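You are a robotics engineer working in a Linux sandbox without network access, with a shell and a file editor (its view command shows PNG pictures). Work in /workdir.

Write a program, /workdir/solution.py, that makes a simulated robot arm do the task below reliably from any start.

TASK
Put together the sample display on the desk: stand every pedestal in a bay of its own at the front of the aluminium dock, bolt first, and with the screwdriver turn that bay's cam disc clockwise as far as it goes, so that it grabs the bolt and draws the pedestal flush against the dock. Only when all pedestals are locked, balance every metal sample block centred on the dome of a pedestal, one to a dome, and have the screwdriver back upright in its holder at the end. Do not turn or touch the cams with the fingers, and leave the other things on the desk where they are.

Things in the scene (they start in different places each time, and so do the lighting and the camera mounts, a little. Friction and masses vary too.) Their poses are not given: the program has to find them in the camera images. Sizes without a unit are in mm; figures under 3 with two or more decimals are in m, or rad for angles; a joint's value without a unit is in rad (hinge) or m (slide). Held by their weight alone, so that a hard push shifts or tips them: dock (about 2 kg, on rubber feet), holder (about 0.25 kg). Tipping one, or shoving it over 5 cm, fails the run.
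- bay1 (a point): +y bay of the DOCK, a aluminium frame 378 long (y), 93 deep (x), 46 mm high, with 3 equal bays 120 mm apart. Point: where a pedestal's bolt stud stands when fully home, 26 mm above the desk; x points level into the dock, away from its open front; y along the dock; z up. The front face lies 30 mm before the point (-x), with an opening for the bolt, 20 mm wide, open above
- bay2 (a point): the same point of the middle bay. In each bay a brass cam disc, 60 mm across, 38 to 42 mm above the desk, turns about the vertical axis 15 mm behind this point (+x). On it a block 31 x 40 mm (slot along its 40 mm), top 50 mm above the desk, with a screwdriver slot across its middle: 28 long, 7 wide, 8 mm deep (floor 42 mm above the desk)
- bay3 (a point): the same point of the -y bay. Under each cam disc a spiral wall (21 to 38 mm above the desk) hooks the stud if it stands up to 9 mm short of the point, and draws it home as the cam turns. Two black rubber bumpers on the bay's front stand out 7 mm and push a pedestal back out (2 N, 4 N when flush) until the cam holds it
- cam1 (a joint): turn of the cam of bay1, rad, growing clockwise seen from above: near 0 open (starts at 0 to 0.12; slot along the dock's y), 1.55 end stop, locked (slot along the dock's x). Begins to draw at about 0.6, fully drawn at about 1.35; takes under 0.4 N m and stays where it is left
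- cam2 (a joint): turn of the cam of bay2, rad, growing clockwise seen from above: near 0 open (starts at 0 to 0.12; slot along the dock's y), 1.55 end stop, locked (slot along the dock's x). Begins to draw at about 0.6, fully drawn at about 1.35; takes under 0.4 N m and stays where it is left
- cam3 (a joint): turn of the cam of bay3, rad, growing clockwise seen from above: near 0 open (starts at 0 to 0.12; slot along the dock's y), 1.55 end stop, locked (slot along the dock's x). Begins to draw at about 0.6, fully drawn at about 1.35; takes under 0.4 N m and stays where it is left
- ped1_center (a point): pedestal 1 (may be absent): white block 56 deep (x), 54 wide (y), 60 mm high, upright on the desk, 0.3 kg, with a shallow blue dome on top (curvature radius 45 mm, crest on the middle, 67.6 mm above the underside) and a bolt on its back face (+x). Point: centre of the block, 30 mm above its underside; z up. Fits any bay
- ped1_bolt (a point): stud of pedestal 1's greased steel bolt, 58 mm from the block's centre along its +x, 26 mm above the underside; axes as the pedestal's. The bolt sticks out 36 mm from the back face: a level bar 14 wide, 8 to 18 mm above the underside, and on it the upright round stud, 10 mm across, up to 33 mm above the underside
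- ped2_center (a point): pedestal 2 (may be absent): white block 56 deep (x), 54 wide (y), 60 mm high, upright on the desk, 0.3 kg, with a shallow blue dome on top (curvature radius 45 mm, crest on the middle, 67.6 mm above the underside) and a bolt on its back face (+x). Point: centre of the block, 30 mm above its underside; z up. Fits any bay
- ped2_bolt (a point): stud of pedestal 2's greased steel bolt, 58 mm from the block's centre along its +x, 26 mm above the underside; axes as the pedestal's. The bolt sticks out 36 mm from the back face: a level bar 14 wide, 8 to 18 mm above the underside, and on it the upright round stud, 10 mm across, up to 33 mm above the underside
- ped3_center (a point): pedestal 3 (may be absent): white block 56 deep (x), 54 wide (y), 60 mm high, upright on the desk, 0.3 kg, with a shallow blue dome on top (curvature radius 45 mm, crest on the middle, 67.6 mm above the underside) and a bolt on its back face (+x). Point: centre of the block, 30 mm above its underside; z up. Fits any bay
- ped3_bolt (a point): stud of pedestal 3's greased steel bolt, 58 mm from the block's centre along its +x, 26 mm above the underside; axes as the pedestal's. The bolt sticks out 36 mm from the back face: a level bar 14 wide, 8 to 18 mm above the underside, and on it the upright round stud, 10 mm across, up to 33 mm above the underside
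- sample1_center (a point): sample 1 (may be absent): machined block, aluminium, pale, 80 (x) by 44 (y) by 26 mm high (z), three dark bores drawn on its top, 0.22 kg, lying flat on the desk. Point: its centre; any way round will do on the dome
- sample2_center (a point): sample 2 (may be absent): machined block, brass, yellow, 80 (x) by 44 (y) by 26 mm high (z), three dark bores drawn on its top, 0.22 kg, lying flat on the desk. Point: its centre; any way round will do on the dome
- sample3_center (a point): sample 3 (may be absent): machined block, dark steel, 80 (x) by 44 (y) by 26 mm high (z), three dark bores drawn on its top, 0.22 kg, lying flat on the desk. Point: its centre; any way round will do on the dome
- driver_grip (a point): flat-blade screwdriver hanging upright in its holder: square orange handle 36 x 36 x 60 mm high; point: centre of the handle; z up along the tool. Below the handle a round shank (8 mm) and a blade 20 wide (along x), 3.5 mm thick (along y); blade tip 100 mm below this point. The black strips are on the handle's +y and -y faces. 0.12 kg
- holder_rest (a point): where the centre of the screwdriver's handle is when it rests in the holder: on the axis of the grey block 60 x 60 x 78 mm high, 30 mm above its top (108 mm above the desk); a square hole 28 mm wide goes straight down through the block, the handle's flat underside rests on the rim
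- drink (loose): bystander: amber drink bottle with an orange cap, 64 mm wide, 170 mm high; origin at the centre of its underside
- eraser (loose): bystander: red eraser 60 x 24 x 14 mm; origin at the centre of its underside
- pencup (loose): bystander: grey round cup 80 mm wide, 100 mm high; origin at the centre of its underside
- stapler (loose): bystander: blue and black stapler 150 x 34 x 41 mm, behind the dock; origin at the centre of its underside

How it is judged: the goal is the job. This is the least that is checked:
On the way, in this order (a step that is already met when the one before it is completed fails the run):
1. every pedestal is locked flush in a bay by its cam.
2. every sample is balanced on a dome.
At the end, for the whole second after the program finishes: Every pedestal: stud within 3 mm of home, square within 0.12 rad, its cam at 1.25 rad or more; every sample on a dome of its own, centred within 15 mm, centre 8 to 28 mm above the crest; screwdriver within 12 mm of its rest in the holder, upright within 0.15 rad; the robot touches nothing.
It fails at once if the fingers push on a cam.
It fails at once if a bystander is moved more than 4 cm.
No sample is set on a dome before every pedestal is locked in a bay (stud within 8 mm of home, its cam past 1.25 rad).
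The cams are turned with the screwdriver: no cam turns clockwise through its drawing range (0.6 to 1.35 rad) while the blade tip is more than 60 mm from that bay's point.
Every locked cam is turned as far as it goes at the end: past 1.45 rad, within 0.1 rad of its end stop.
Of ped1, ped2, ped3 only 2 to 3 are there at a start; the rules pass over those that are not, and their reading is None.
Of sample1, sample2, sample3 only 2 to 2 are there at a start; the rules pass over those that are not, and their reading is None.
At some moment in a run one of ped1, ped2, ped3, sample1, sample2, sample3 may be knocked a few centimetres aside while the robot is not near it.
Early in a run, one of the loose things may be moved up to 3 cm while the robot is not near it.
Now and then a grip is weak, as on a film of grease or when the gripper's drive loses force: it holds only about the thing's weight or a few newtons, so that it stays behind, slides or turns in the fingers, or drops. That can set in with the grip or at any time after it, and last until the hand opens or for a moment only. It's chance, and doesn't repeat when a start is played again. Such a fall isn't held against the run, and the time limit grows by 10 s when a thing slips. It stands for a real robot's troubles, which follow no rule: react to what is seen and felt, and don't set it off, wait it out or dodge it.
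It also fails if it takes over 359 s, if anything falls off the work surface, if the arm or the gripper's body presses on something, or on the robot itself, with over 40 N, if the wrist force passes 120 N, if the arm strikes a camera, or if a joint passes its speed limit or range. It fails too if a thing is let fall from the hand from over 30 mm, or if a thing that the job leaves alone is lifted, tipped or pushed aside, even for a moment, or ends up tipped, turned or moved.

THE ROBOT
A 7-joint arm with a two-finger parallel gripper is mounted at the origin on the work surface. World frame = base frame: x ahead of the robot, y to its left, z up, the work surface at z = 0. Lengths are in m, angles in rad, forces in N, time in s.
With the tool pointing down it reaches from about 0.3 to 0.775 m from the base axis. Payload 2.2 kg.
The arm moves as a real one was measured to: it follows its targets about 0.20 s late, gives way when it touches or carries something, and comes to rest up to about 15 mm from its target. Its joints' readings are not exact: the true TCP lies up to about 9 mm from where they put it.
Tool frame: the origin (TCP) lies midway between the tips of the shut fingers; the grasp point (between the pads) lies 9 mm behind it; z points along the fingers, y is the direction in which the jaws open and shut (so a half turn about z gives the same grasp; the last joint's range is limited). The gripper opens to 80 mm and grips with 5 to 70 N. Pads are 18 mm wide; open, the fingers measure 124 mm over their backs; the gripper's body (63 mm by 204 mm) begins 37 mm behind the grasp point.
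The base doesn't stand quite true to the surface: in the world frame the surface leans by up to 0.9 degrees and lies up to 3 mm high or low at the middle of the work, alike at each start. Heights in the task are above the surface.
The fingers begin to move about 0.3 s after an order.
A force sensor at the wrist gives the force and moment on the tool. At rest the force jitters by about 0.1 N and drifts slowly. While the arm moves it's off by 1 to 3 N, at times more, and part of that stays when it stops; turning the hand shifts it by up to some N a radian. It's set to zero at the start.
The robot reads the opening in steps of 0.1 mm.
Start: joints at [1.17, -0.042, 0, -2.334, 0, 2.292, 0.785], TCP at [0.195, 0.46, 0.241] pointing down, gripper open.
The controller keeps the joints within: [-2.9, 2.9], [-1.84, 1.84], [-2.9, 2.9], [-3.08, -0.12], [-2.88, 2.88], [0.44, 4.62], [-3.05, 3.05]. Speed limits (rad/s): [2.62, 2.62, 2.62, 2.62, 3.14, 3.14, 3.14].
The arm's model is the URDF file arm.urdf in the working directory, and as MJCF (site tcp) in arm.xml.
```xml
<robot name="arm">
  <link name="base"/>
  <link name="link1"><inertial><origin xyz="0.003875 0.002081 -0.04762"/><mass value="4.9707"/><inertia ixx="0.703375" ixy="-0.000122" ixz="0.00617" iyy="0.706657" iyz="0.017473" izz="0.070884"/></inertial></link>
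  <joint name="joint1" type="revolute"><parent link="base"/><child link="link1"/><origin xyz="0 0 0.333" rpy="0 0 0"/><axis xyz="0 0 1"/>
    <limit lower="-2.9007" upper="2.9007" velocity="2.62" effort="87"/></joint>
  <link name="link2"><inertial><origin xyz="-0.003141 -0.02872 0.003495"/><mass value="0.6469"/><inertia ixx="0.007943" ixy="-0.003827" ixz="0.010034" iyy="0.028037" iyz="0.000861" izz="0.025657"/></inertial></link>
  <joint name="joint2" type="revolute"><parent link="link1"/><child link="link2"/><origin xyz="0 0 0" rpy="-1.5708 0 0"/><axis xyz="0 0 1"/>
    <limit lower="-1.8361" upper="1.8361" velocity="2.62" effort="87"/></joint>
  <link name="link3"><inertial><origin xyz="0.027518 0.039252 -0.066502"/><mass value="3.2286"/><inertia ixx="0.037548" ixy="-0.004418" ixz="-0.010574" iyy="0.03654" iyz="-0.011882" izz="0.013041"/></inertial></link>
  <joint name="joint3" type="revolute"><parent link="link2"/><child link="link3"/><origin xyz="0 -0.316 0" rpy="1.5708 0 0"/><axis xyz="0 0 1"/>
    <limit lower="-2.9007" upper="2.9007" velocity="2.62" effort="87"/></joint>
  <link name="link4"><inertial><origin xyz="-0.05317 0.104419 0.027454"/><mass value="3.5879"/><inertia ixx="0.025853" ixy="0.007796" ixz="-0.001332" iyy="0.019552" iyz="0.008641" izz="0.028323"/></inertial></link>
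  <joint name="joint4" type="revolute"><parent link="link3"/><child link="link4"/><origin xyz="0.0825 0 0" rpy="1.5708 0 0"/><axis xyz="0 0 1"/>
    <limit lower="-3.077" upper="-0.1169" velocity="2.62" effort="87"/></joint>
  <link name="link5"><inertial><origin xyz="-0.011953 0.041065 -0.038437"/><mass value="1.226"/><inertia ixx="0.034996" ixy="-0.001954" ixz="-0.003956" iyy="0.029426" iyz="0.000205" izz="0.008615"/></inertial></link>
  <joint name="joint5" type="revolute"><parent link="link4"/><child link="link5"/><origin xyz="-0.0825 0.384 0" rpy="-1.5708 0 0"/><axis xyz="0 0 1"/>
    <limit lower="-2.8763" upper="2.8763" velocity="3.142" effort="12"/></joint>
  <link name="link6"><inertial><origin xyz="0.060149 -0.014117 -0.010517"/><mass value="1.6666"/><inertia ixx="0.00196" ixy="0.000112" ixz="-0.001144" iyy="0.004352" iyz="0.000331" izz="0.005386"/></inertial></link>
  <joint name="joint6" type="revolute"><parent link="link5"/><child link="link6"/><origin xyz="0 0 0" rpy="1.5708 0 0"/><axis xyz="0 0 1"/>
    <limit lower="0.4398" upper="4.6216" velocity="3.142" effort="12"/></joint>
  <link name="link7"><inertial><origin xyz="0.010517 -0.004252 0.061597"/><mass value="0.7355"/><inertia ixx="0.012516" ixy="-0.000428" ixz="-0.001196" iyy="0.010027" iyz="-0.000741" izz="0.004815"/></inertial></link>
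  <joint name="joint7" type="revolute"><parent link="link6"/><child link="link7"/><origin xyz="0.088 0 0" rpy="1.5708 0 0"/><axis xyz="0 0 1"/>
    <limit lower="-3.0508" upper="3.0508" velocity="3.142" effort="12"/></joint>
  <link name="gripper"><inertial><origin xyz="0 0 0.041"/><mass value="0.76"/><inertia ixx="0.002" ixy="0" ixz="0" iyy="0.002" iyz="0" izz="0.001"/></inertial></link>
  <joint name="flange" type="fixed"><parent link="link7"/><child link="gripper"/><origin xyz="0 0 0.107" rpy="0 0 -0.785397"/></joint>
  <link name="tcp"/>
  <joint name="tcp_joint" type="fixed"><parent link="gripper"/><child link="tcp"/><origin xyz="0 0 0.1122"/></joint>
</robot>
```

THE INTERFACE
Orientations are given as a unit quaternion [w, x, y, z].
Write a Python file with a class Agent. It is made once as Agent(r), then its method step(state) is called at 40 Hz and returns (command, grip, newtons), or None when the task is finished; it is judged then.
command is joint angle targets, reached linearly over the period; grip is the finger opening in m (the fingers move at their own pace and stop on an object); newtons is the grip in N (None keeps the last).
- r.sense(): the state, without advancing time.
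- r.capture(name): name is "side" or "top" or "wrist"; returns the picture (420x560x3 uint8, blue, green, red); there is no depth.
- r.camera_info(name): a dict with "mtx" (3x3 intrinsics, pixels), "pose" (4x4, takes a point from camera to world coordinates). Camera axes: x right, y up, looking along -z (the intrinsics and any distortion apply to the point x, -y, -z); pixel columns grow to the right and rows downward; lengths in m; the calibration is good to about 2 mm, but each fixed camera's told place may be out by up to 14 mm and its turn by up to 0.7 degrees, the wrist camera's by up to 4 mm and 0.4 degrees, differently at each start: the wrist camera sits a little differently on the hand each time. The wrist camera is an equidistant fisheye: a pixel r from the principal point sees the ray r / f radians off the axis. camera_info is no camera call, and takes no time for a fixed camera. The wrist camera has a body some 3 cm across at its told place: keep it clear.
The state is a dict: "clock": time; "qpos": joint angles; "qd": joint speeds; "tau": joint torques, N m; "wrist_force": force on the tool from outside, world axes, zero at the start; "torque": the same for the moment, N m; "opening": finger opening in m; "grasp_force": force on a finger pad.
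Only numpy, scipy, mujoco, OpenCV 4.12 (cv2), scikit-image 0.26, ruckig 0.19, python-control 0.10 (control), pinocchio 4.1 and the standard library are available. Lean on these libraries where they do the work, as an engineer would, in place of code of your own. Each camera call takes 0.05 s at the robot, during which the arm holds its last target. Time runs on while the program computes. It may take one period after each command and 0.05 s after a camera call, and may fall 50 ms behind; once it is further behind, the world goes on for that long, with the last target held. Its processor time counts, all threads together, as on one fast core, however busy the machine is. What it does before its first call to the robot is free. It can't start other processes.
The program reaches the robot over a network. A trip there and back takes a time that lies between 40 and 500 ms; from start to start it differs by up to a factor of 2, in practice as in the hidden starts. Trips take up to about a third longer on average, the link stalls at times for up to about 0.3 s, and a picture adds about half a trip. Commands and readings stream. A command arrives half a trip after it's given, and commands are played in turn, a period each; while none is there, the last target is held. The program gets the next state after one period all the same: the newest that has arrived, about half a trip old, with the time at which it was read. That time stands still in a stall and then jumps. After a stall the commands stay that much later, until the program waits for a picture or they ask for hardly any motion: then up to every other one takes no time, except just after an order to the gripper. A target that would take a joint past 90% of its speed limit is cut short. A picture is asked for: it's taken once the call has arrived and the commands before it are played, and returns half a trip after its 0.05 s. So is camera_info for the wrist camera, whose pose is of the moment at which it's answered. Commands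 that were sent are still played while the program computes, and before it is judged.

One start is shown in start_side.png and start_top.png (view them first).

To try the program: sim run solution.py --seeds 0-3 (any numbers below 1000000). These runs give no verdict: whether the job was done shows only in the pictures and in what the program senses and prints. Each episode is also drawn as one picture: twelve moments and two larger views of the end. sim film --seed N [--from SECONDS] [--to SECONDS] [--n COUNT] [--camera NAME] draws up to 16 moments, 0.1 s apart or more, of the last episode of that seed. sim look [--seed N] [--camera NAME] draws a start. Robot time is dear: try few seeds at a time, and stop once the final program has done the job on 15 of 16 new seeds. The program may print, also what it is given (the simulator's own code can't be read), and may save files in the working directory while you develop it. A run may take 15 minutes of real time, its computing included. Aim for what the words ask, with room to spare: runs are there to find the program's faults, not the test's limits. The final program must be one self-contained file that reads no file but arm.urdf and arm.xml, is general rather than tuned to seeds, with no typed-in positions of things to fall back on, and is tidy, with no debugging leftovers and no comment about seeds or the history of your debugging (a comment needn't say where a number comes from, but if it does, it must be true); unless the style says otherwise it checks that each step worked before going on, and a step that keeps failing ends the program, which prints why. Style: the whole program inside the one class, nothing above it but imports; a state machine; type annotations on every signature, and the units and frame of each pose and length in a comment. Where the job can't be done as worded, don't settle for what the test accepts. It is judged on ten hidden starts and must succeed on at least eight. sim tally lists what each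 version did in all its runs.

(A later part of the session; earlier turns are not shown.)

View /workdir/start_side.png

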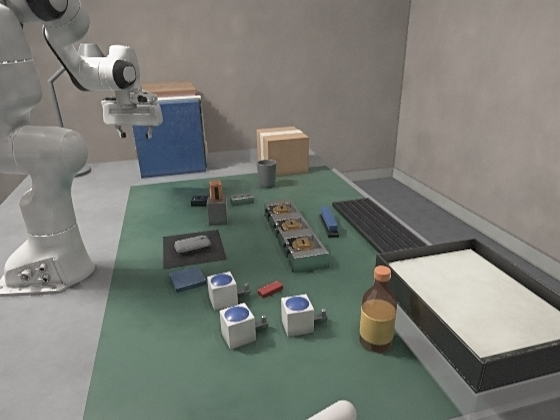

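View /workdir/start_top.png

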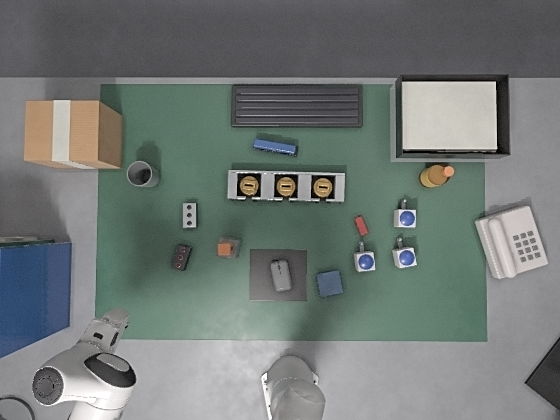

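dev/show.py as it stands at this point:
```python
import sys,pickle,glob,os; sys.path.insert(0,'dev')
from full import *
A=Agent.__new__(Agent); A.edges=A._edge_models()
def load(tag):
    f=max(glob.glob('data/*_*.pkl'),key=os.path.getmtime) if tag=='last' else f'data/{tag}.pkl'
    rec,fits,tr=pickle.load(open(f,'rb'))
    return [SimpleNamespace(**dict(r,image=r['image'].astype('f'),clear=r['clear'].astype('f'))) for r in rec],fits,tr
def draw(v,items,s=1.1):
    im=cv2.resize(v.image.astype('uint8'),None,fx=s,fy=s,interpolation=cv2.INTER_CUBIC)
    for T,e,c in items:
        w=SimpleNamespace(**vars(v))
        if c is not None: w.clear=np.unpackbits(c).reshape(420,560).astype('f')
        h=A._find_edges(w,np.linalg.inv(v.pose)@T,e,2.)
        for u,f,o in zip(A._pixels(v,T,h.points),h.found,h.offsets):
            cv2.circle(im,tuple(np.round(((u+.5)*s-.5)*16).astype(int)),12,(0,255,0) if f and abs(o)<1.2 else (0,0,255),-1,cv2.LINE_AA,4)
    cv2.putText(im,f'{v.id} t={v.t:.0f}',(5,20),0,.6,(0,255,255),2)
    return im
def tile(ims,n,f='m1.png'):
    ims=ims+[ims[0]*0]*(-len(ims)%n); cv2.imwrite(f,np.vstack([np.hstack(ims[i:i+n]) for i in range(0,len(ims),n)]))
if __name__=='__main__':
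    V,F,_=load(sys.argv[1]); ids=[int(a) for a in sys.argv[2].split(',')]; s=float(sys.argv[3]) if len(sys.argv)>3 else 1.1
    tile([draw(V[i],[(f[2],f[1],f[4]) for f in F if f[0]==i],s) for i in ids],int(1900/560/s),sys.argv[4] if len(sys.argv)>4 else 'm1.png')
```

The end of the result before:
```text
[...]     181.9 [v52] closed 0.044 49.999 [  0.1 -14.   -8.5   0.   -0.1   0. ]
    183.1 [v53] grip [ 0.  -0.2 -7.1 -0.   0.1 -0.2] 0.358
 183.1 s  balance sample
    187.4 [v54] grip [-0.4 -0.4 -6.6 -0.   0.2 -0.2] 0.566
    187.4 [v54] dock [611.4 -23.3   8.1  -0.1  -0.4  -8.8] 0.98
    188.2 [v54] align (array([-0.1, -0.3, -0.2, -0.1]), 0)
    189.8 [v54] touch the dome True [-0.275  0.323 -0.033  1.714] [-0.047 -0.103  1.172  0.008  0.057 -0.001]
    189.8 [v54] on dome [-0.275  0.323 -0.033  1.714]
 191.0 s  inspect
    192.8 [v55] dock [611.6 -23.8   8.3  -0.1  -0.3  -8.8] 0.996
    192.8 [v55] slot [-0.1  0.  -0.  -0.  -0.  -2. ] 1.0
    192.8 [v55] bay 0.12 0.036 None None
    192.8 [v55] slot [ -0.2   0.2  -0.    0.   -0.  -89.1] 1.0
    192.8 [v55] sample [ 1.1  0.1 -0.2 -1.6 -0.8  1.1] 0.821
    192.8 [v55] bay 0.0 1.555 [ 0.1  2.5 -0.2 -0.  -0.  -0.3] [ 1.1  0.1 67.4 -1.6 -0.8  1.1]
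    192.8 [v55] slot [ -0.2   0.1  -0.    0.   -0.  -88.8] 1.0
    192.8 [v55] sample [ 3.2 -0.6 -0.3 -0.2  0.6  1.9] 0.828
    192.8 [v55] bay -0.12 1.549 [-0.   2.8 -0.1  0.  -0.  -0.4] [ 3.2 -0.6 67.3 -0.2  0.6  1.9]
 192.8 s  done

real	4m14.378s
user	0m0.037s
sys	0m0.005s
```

```bash
cd /workdir; sim film --seed 0 --from 49 --to 54.5 --n 12 --camera side; python dev/show.py last 7,8,9,10,16,17,32,33,34; python dev/show.py last 31,35,39,40,41,44,45,53,55 1.1 m2.png
```

View /workdir/m1.png

View /workdir/m2.png

```text
picture: /workdir/pics/part_0_0.png
```

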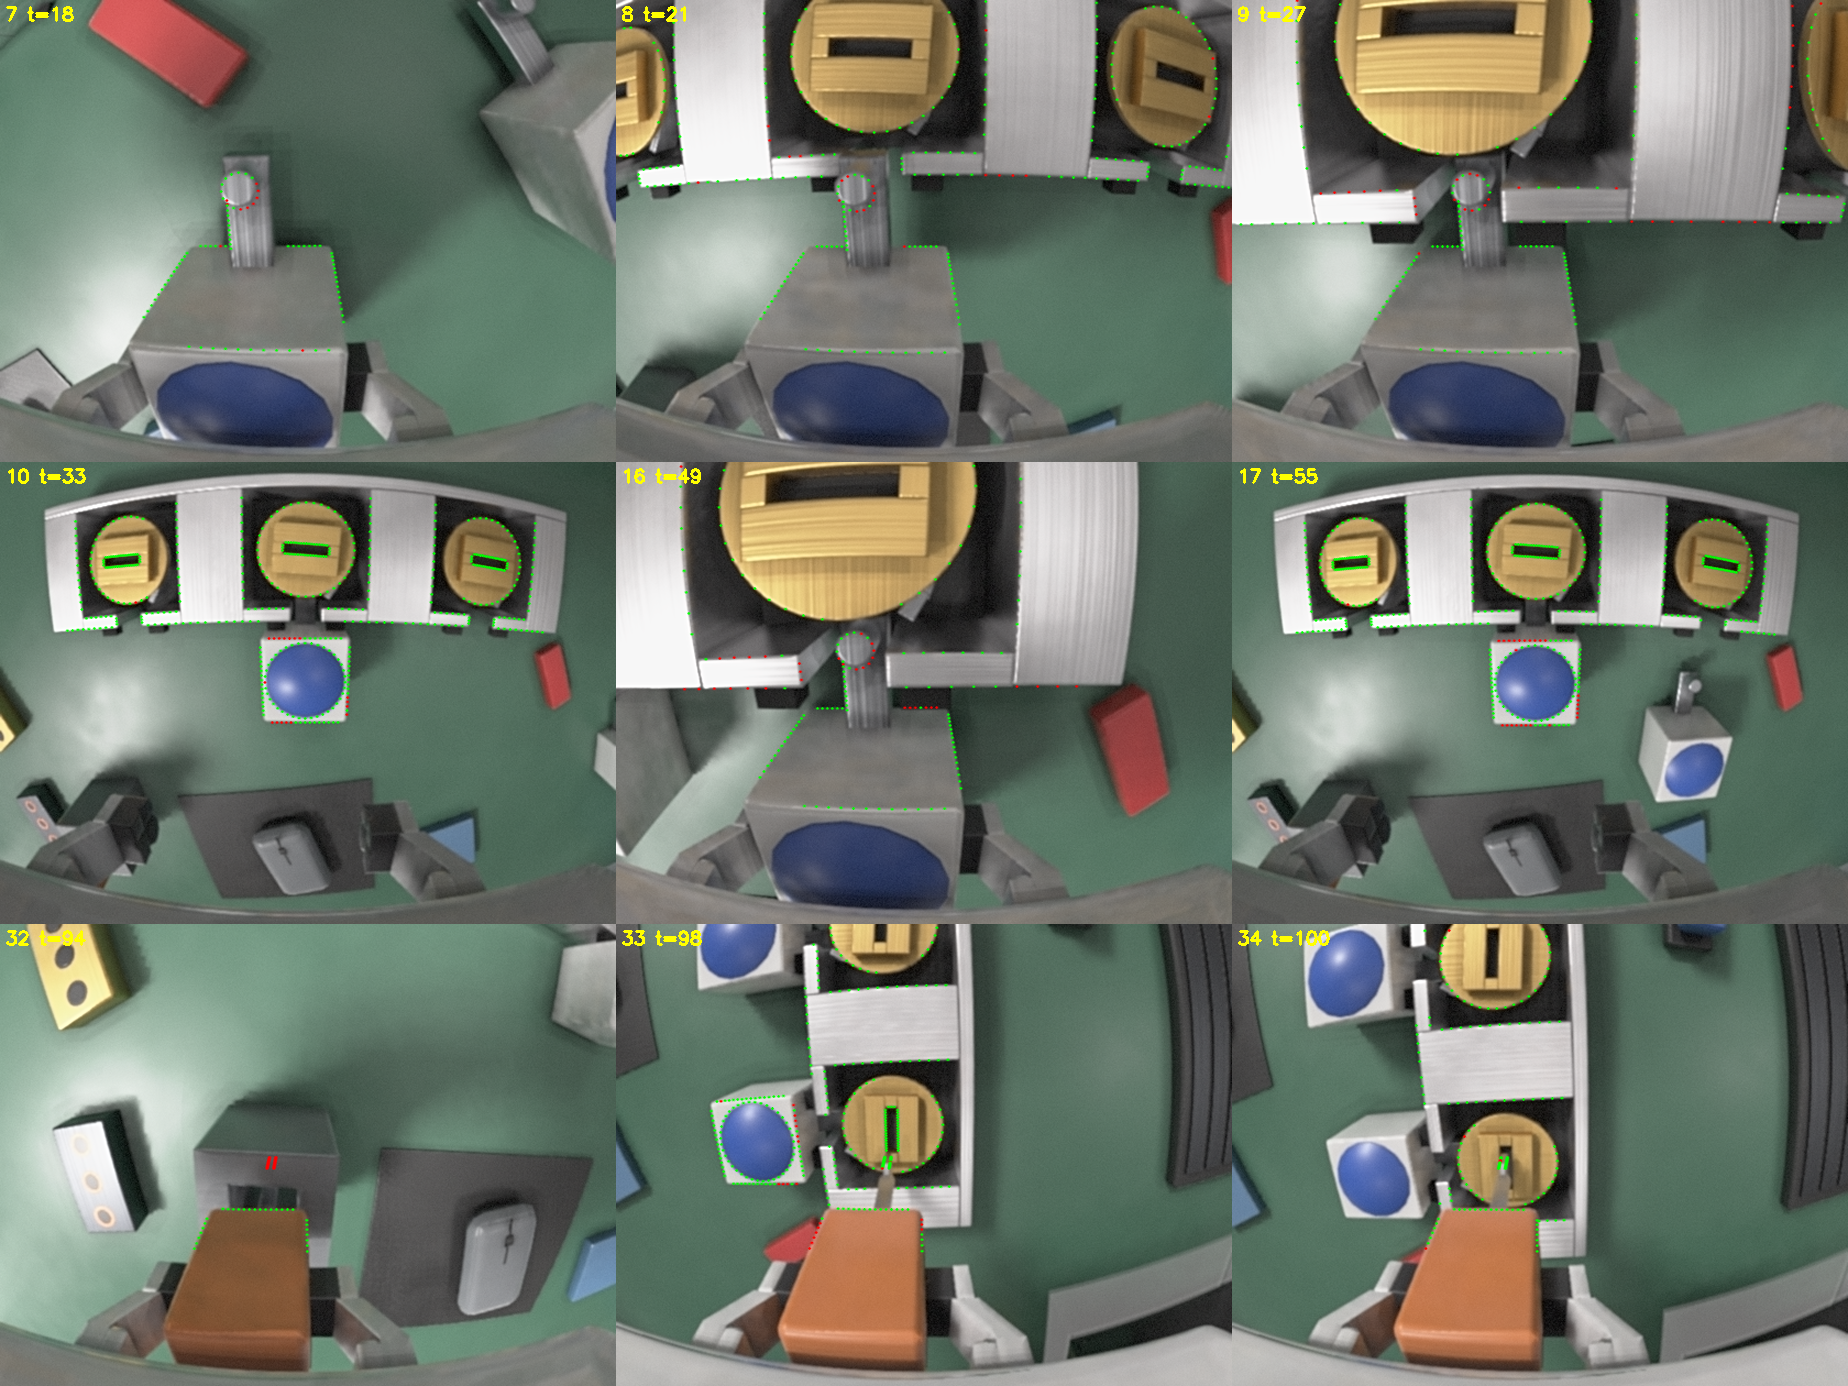

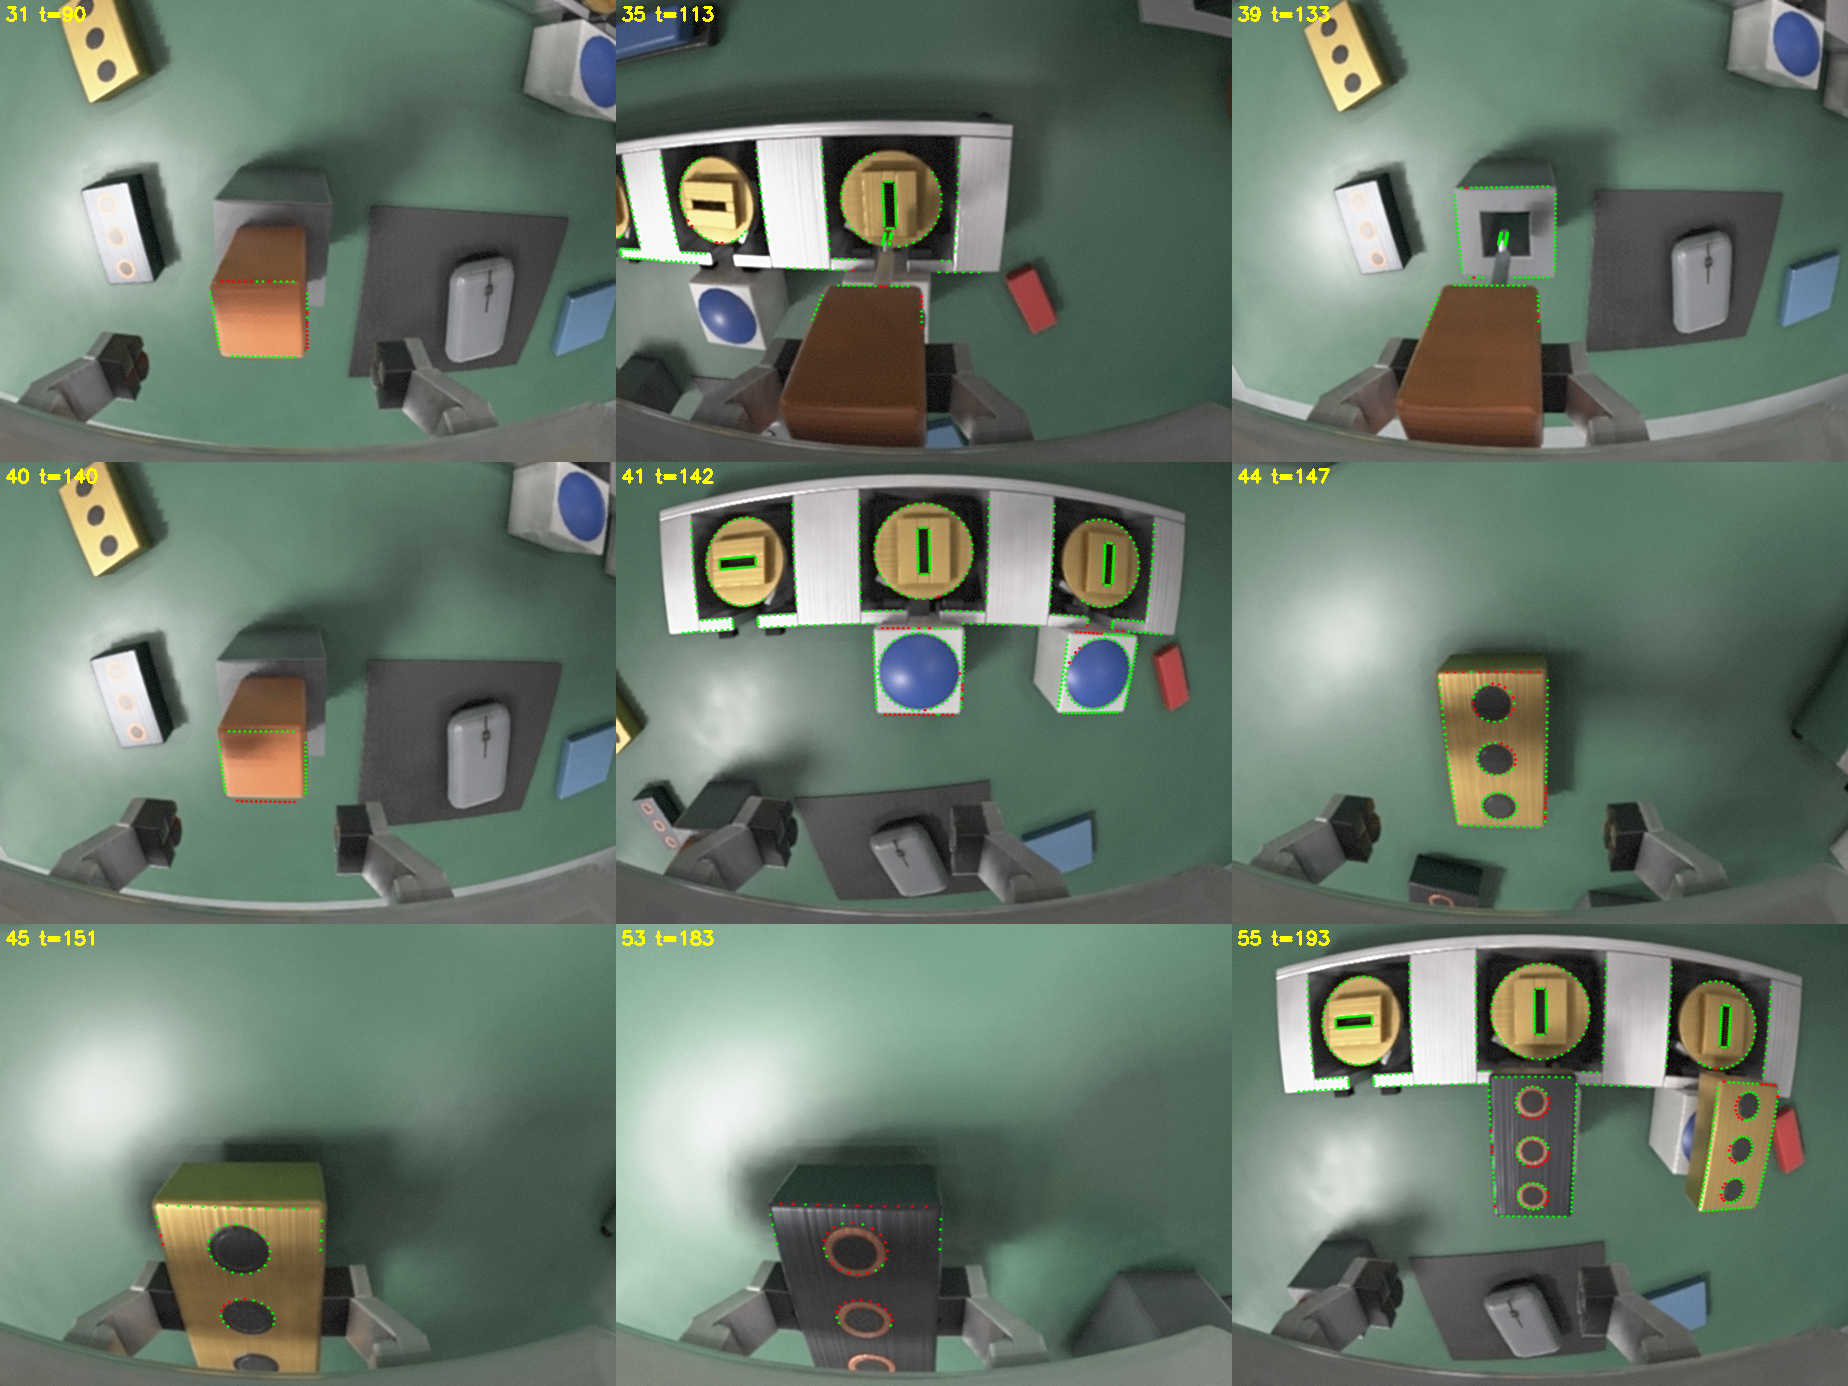

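View /workdir/pics/part_0_0.png

```bash
cd /workdir; cat > dev/pl.py <<'E'
import sys; sys.path.insert(0,'dev')
from show import *
import matplotlib; matplotlib.use('Agg'); import matplotlib.pyplot as P
V,F,T=load(sys.argv[1]); R=[tuple(map(float,a.split('-'))) for a in sys.argv[2:]]
f,ax=P.subplots(5,len(R),figsize=(18,12),squeeze=False)
for i,(a,b) in enumerate(R):
    t=T[(T[:,0]>a)&(T[:,0]<b)];m=t[len(t)//2,5:9]
    ax[0,i].plot(t[:,0],(t[:,5:8]-m[:3])*1e3);ax[0,i].set_prop_cycle(None);ax[0,i].plot(t[:,0],(t[:,1:4]-m[:3])*1e3,':');ax[0,i].set_ylim(-25,25)
    ax[1,i].plot(t[:,0],t[:,8],t[:,0],t[:,4],':');ax[2,i].plot(t[:,0],t[:,9:12]);ax[3,i].plot(t[:,0],t[:,12:15]);ax[4,i].plot(t[:,0],t[:,15]*1e3,t[:,0],t[:,16])
for a in ax.ravel():a.grid()
P.tight_layout();P.savefig('m1.png',dpi=100)
print(np.round(T[::len(T)//8,17:31],2))
E
python dev/pl.py last 45-54 99-112 156-161; python - <<'E'
import sys; sys.path.insert(0,'dev')
from show import *
V,F,T=load('last')
tile([cv2.resize(V[i].image[170:290,190:300].astype('uint8'),None,fx=4,fy=4,interpolation=cv2.INTER_CUBIC) for i in (33,35,36,39)]+[draw(V[i],[(f[2],f[1],f[4]) for f in F if f[0]==i][:1],4)[680:1160,760:1200] for i in (33,35,36,39)],4,'m2.png')
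E
```

View /workdir/m1.png

View /workdir/m2.png

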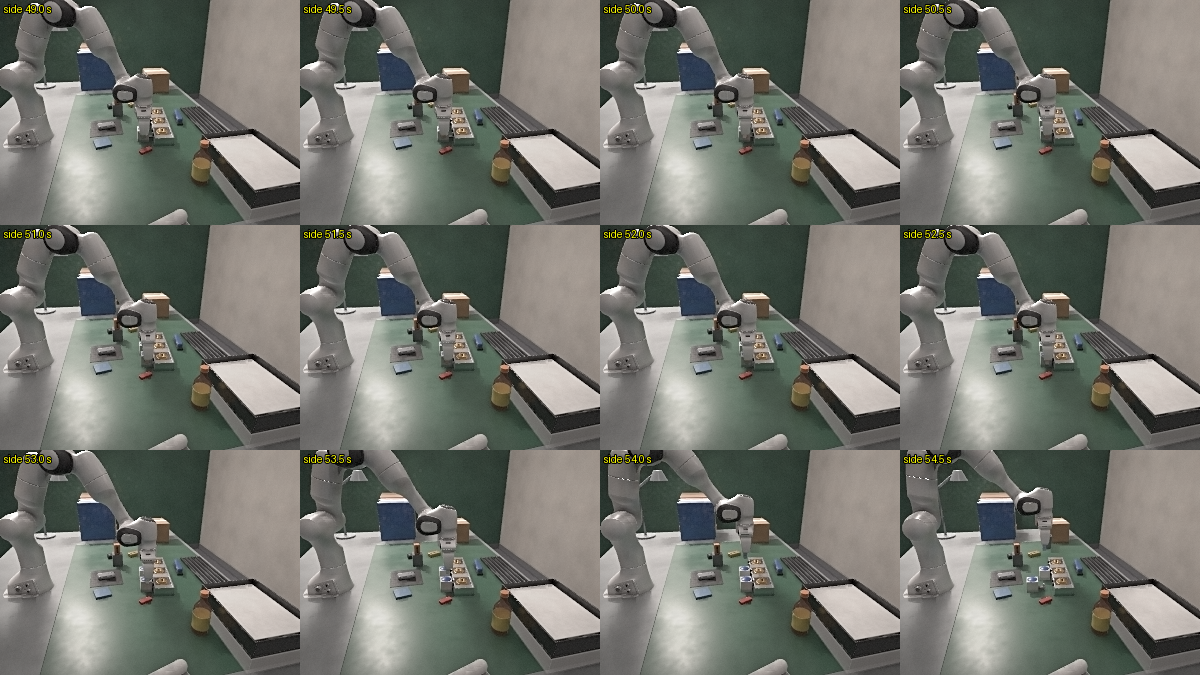

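```text
[[ 0.    0.    0.    0.    0.    0.    0.    0.72  1.1   0.65  0.95  0.6
   0.65  0.4 ]
 [-0.21 -1.55  0.    0.51  0.    0.27 -0.03  0.63  1.16  0.65  0.75  0.6
   0.67  0.36]
 [-0.35 -1.07  0.    0.38  0.    0.2  -0.03  0.65  1.15  0.65  0.75  0.6
   0.61  0.37]
 [-0.31 -1.08  0.    0.39  0.    0.21  0.03  0.68  1.11  0.65  0.76  0.6
   0.61  0.37]
 [-0.38 -1.05  0.    0.48  0.    0.11  0.03  0.68  1.11  0.65  0.76  0.6
   0.6   0.37]
 [-0.32 -1.03  0.    0.53  0.    0.07  0.02  0.67  1.15  0.65  0.75  0.6
   0.61  0.37]
 [ 0.29 -1.06  0.    0.56  0.    0.37 -0.01  0.67  1.12  0.65  0.76  0.6
   0.66  0.37]
 [ 0.22 -0.85  0.    0.28  0.    0.09  0.03  0.75  1.1   0.65  0.78  0.6
   0.61  0.37]
 [ 0.02 -1.17  0.    0.43  0.    0.21 -0.15  0.74  1.1   0.65  0.78  0.6
   0.6   0.37]]
```

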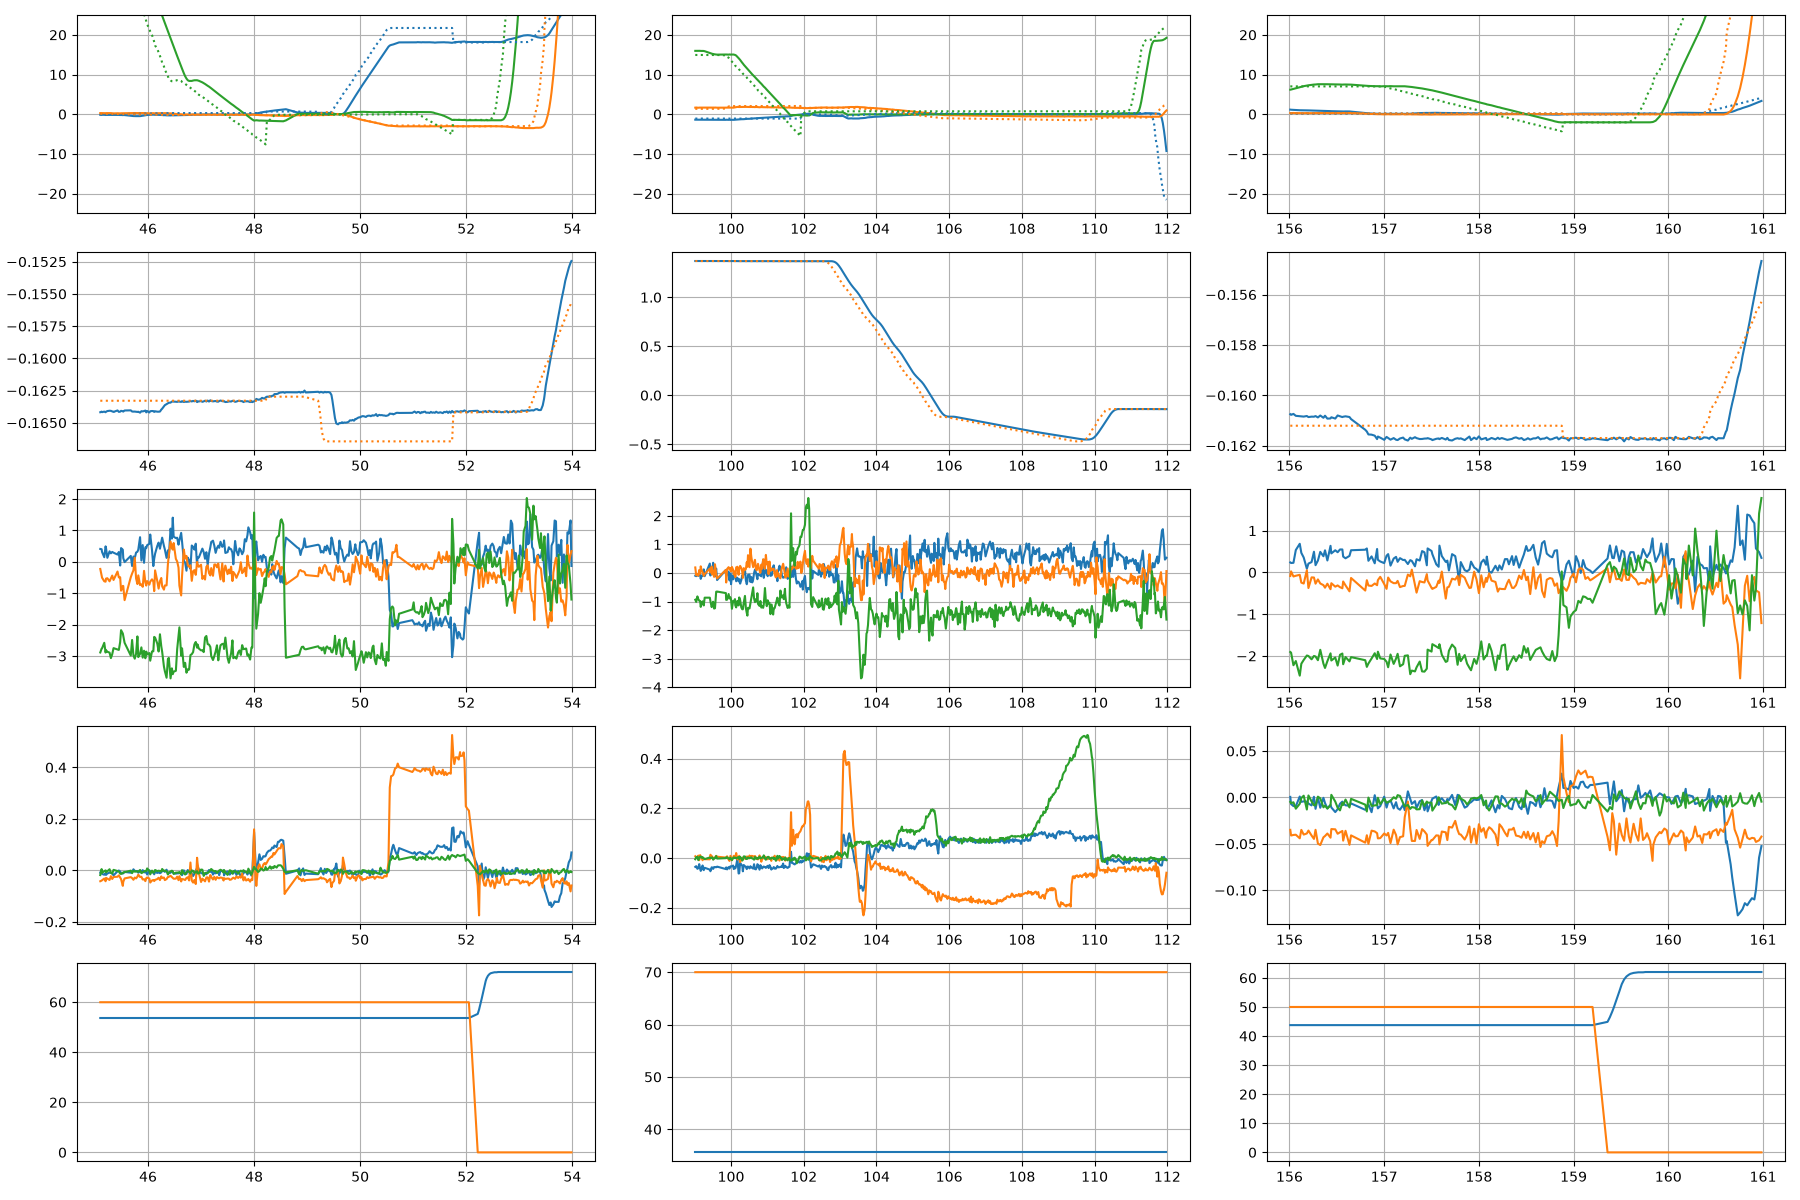

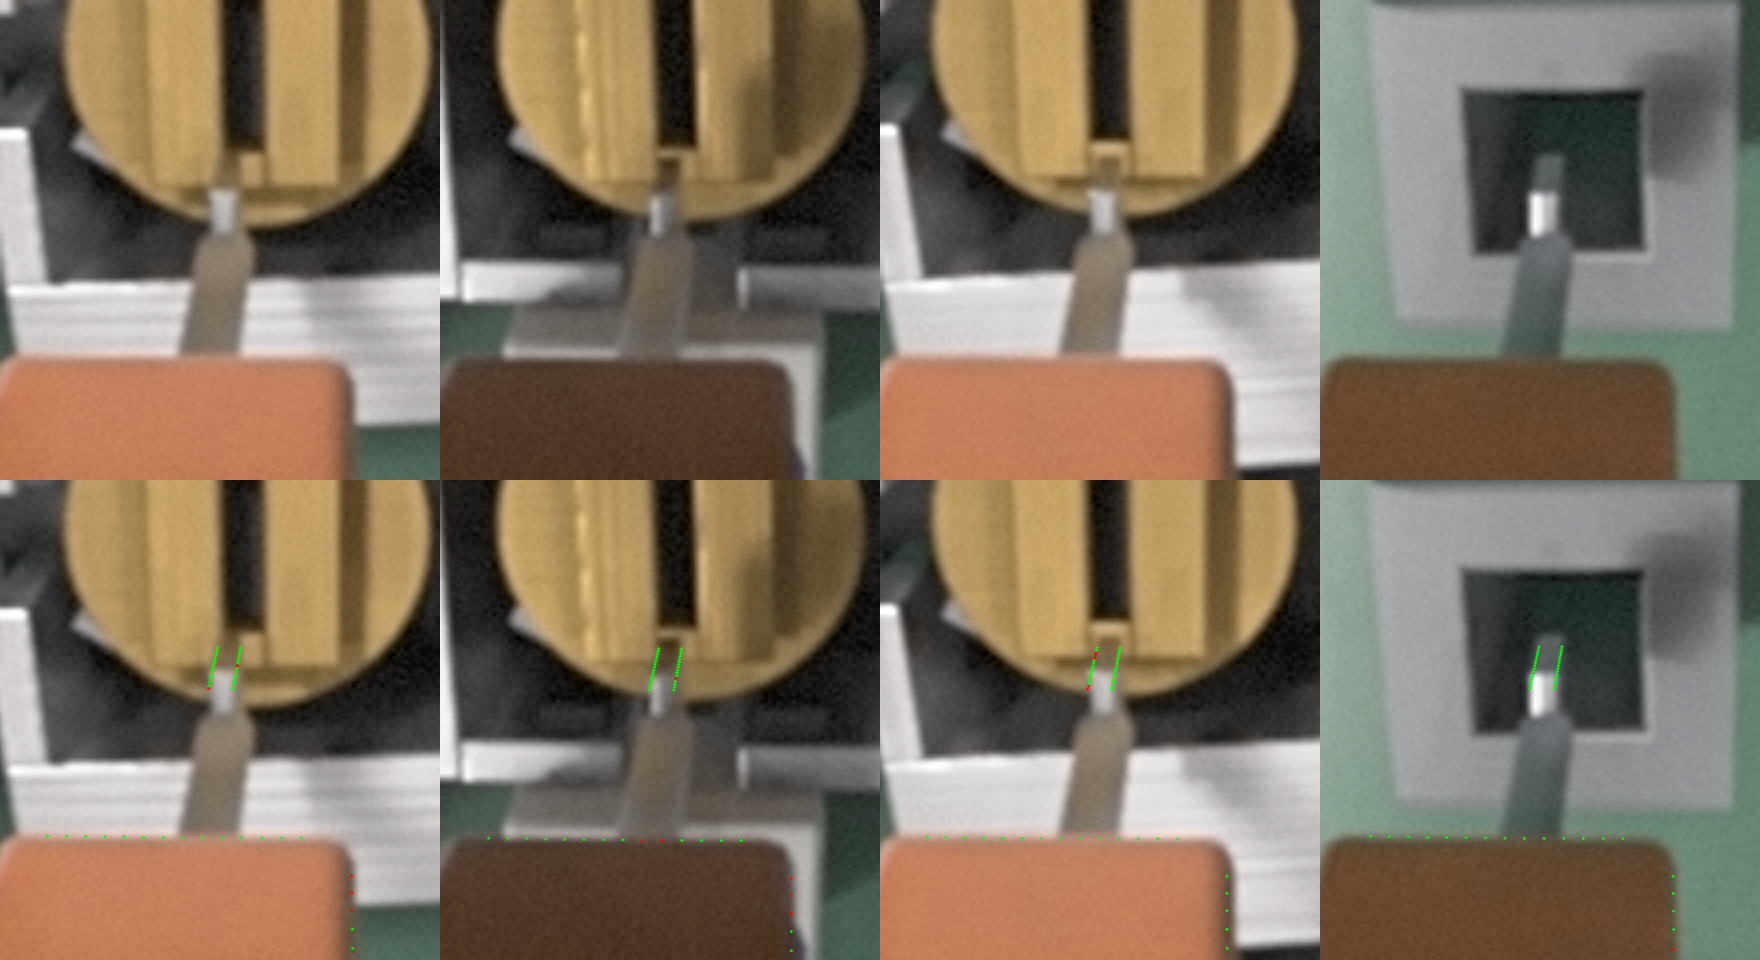

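```bash
cd /workdir; cat > dev/g.py <<'E'
import sys; sys.path.insert(0,'dev')
from show import *
np.set_printoptions(precision=2,suppress=True,linewidth=200)
V,F,T=load('last');M=A.edges
def size(v,pose,parts,sp):
    e=np.vstack(parts);lab=np.concatenate([[i]*len(p) for i,p in enumerate(parts)]);off=np.zeros(len(parts))
    for it in range(4):
        e2=e.copy();e2[:,:3]+=e[:,6:9]*off[lab][:,None]
        pose,s=A._fit([v],e2,pose,sp,(4,2.5))
        d=np.linalg.norm((np.linalg.inv(v.pose)@pose@np.r_[e[:,:3].mean(0),1])[:3])
        for i in range(len(parts)):
            h=A._find_edges(v,np.linalg.inv(v.pose)@pose,e2[lab==i],3.)
            if h.found.sum()>3: off[i]+=np.median(h.offsets[h.found])*d/325
    return off*1e3,round(s,2)
tight=(.003,.003,1e-6,1e-4,1e-4,.05)
for i in (10,17,26,41):
    for f in F:
        if f[0]==i and len(f[1])==len(M['top']):
            b=M['block'];print('ped',i,size(V[i],f[2],[M['dome'],b[b[:,6]!=0],b[b[:,7]!=0]],tight))
for i in (47,55):
    for f in F:
        if f[0]==i and len(f[1])==len(M['sample']):
            b=M['slab'];P=f[2].copy();print('sam',i,size(V[i],P,[b[b[:,6]!=0],b[b[:,7]!=0],M['sample'][len(b):]],tight))
            for x0 in (-.0264,0,.0264):
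                U,s=A._fit([V[i]],A._circle((x0,0,.026),.0083,(0,0,0),0,30),P,[.005,.005,1e-5,1e-5,1e-5,1e-5],(3,2));print('   ',(np.linalg.inv(P)@U)[:2,3]*1e3,s)
for i in (43,49,51,28,5,12,21):
    for f in F:
        if f[0]==i:
            P=f[2].copy();P[2,3]=.0085;n=len(f[1])
            b=M['slab'];parts={len(M['sample']):[b[b[:,6]!=0],b[b[:,7]!=0],M['sample'][len(b):]],len(M['handle']):[M['handle']],len(M['holder']):[M['holder']],len(M['pedestal']):[M['dome'],M['block'],M['bolt'][:16],M['bolt'][16:]]}[n]
            print('desk',i,n,size(V[i],P,parts,tight))
E
python dev/g.py
```

```text
ped 10 (array([-0.54, -0.77, -0.52]), 1.0)
ped 17 (array([-0.55, -1.11, -0.57]), 0.98)
ped 26 (array([-0.53, -0.98, -0.52]), 0.99)
ped 26 (array([-0.59, -0.39, -0.31]), 0.98)
ped 41 (array([-0.51, -0.85, -0.54]), 0.99)
ped 41 (array([-0.54, -0.73, -0.37]), 1.0)
sam 47 (array([-0.1 , -0.02, -0.24]), 0.9)
    [-0.06 -1.01] 1.0
    [ 0.23 -0.85] 1.0
    [ 0.05 -0.72] 0.9
sam 55 (array([ 0.26,  0.15, -0.46]), 0.96)
    [0.21 0.6 ] 1.0
    [0.29 0.35] 0.9
    [-0.09 -0.02] 0.5333333333333333
sam 55 (array([-0.12,  0.05, -0.29]), 0.87)
    [-0.07 -1.16] 1.0
    [ 0.12 -0.84] 1.0
    [ 0.07 -0.65] 0.9
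desk 43 134 (array([-0.96, -0.56, -0.39]), 1.0)
desk 43 134 (array([-0.95, -0.57, -0.39]), 1.0)
desk 49 134 (array([-0.6 , -0.84, -0.56]), 0.97)
desk 51 134 (array([-0.41, -0.85, -0.57]), 0.96)
desk 51 134 (array([-0.53, -0.83, -0.59]), 0.98)
desk 28 52 (array([-0.57]), 1.0)
desk 28 72 (array([0.08]), 0.9)
desk 28 52 (array([-0.58]), 1.0)
desk 5 140 (array([-0.54, -0.59, -0.77, -0.23]), 0.99)
desk 5 140 (array([-0.54, -0.6 , -0.77, -0.23]), 0.99)
desk 12 140 (array([-0.51, -0.61, -0.59, -0.09]), 0.99)
desk 12 140 (array([-0.47, -0.61, -0.56, -0.08]), 0.98)
desk 21 140 (array([-0.6 , -0.64, -0.53, -0.11]), 0.98)
desk 21 140 (array([-0.61, -0.63, -0.54, -0.13]), 0.98)
```

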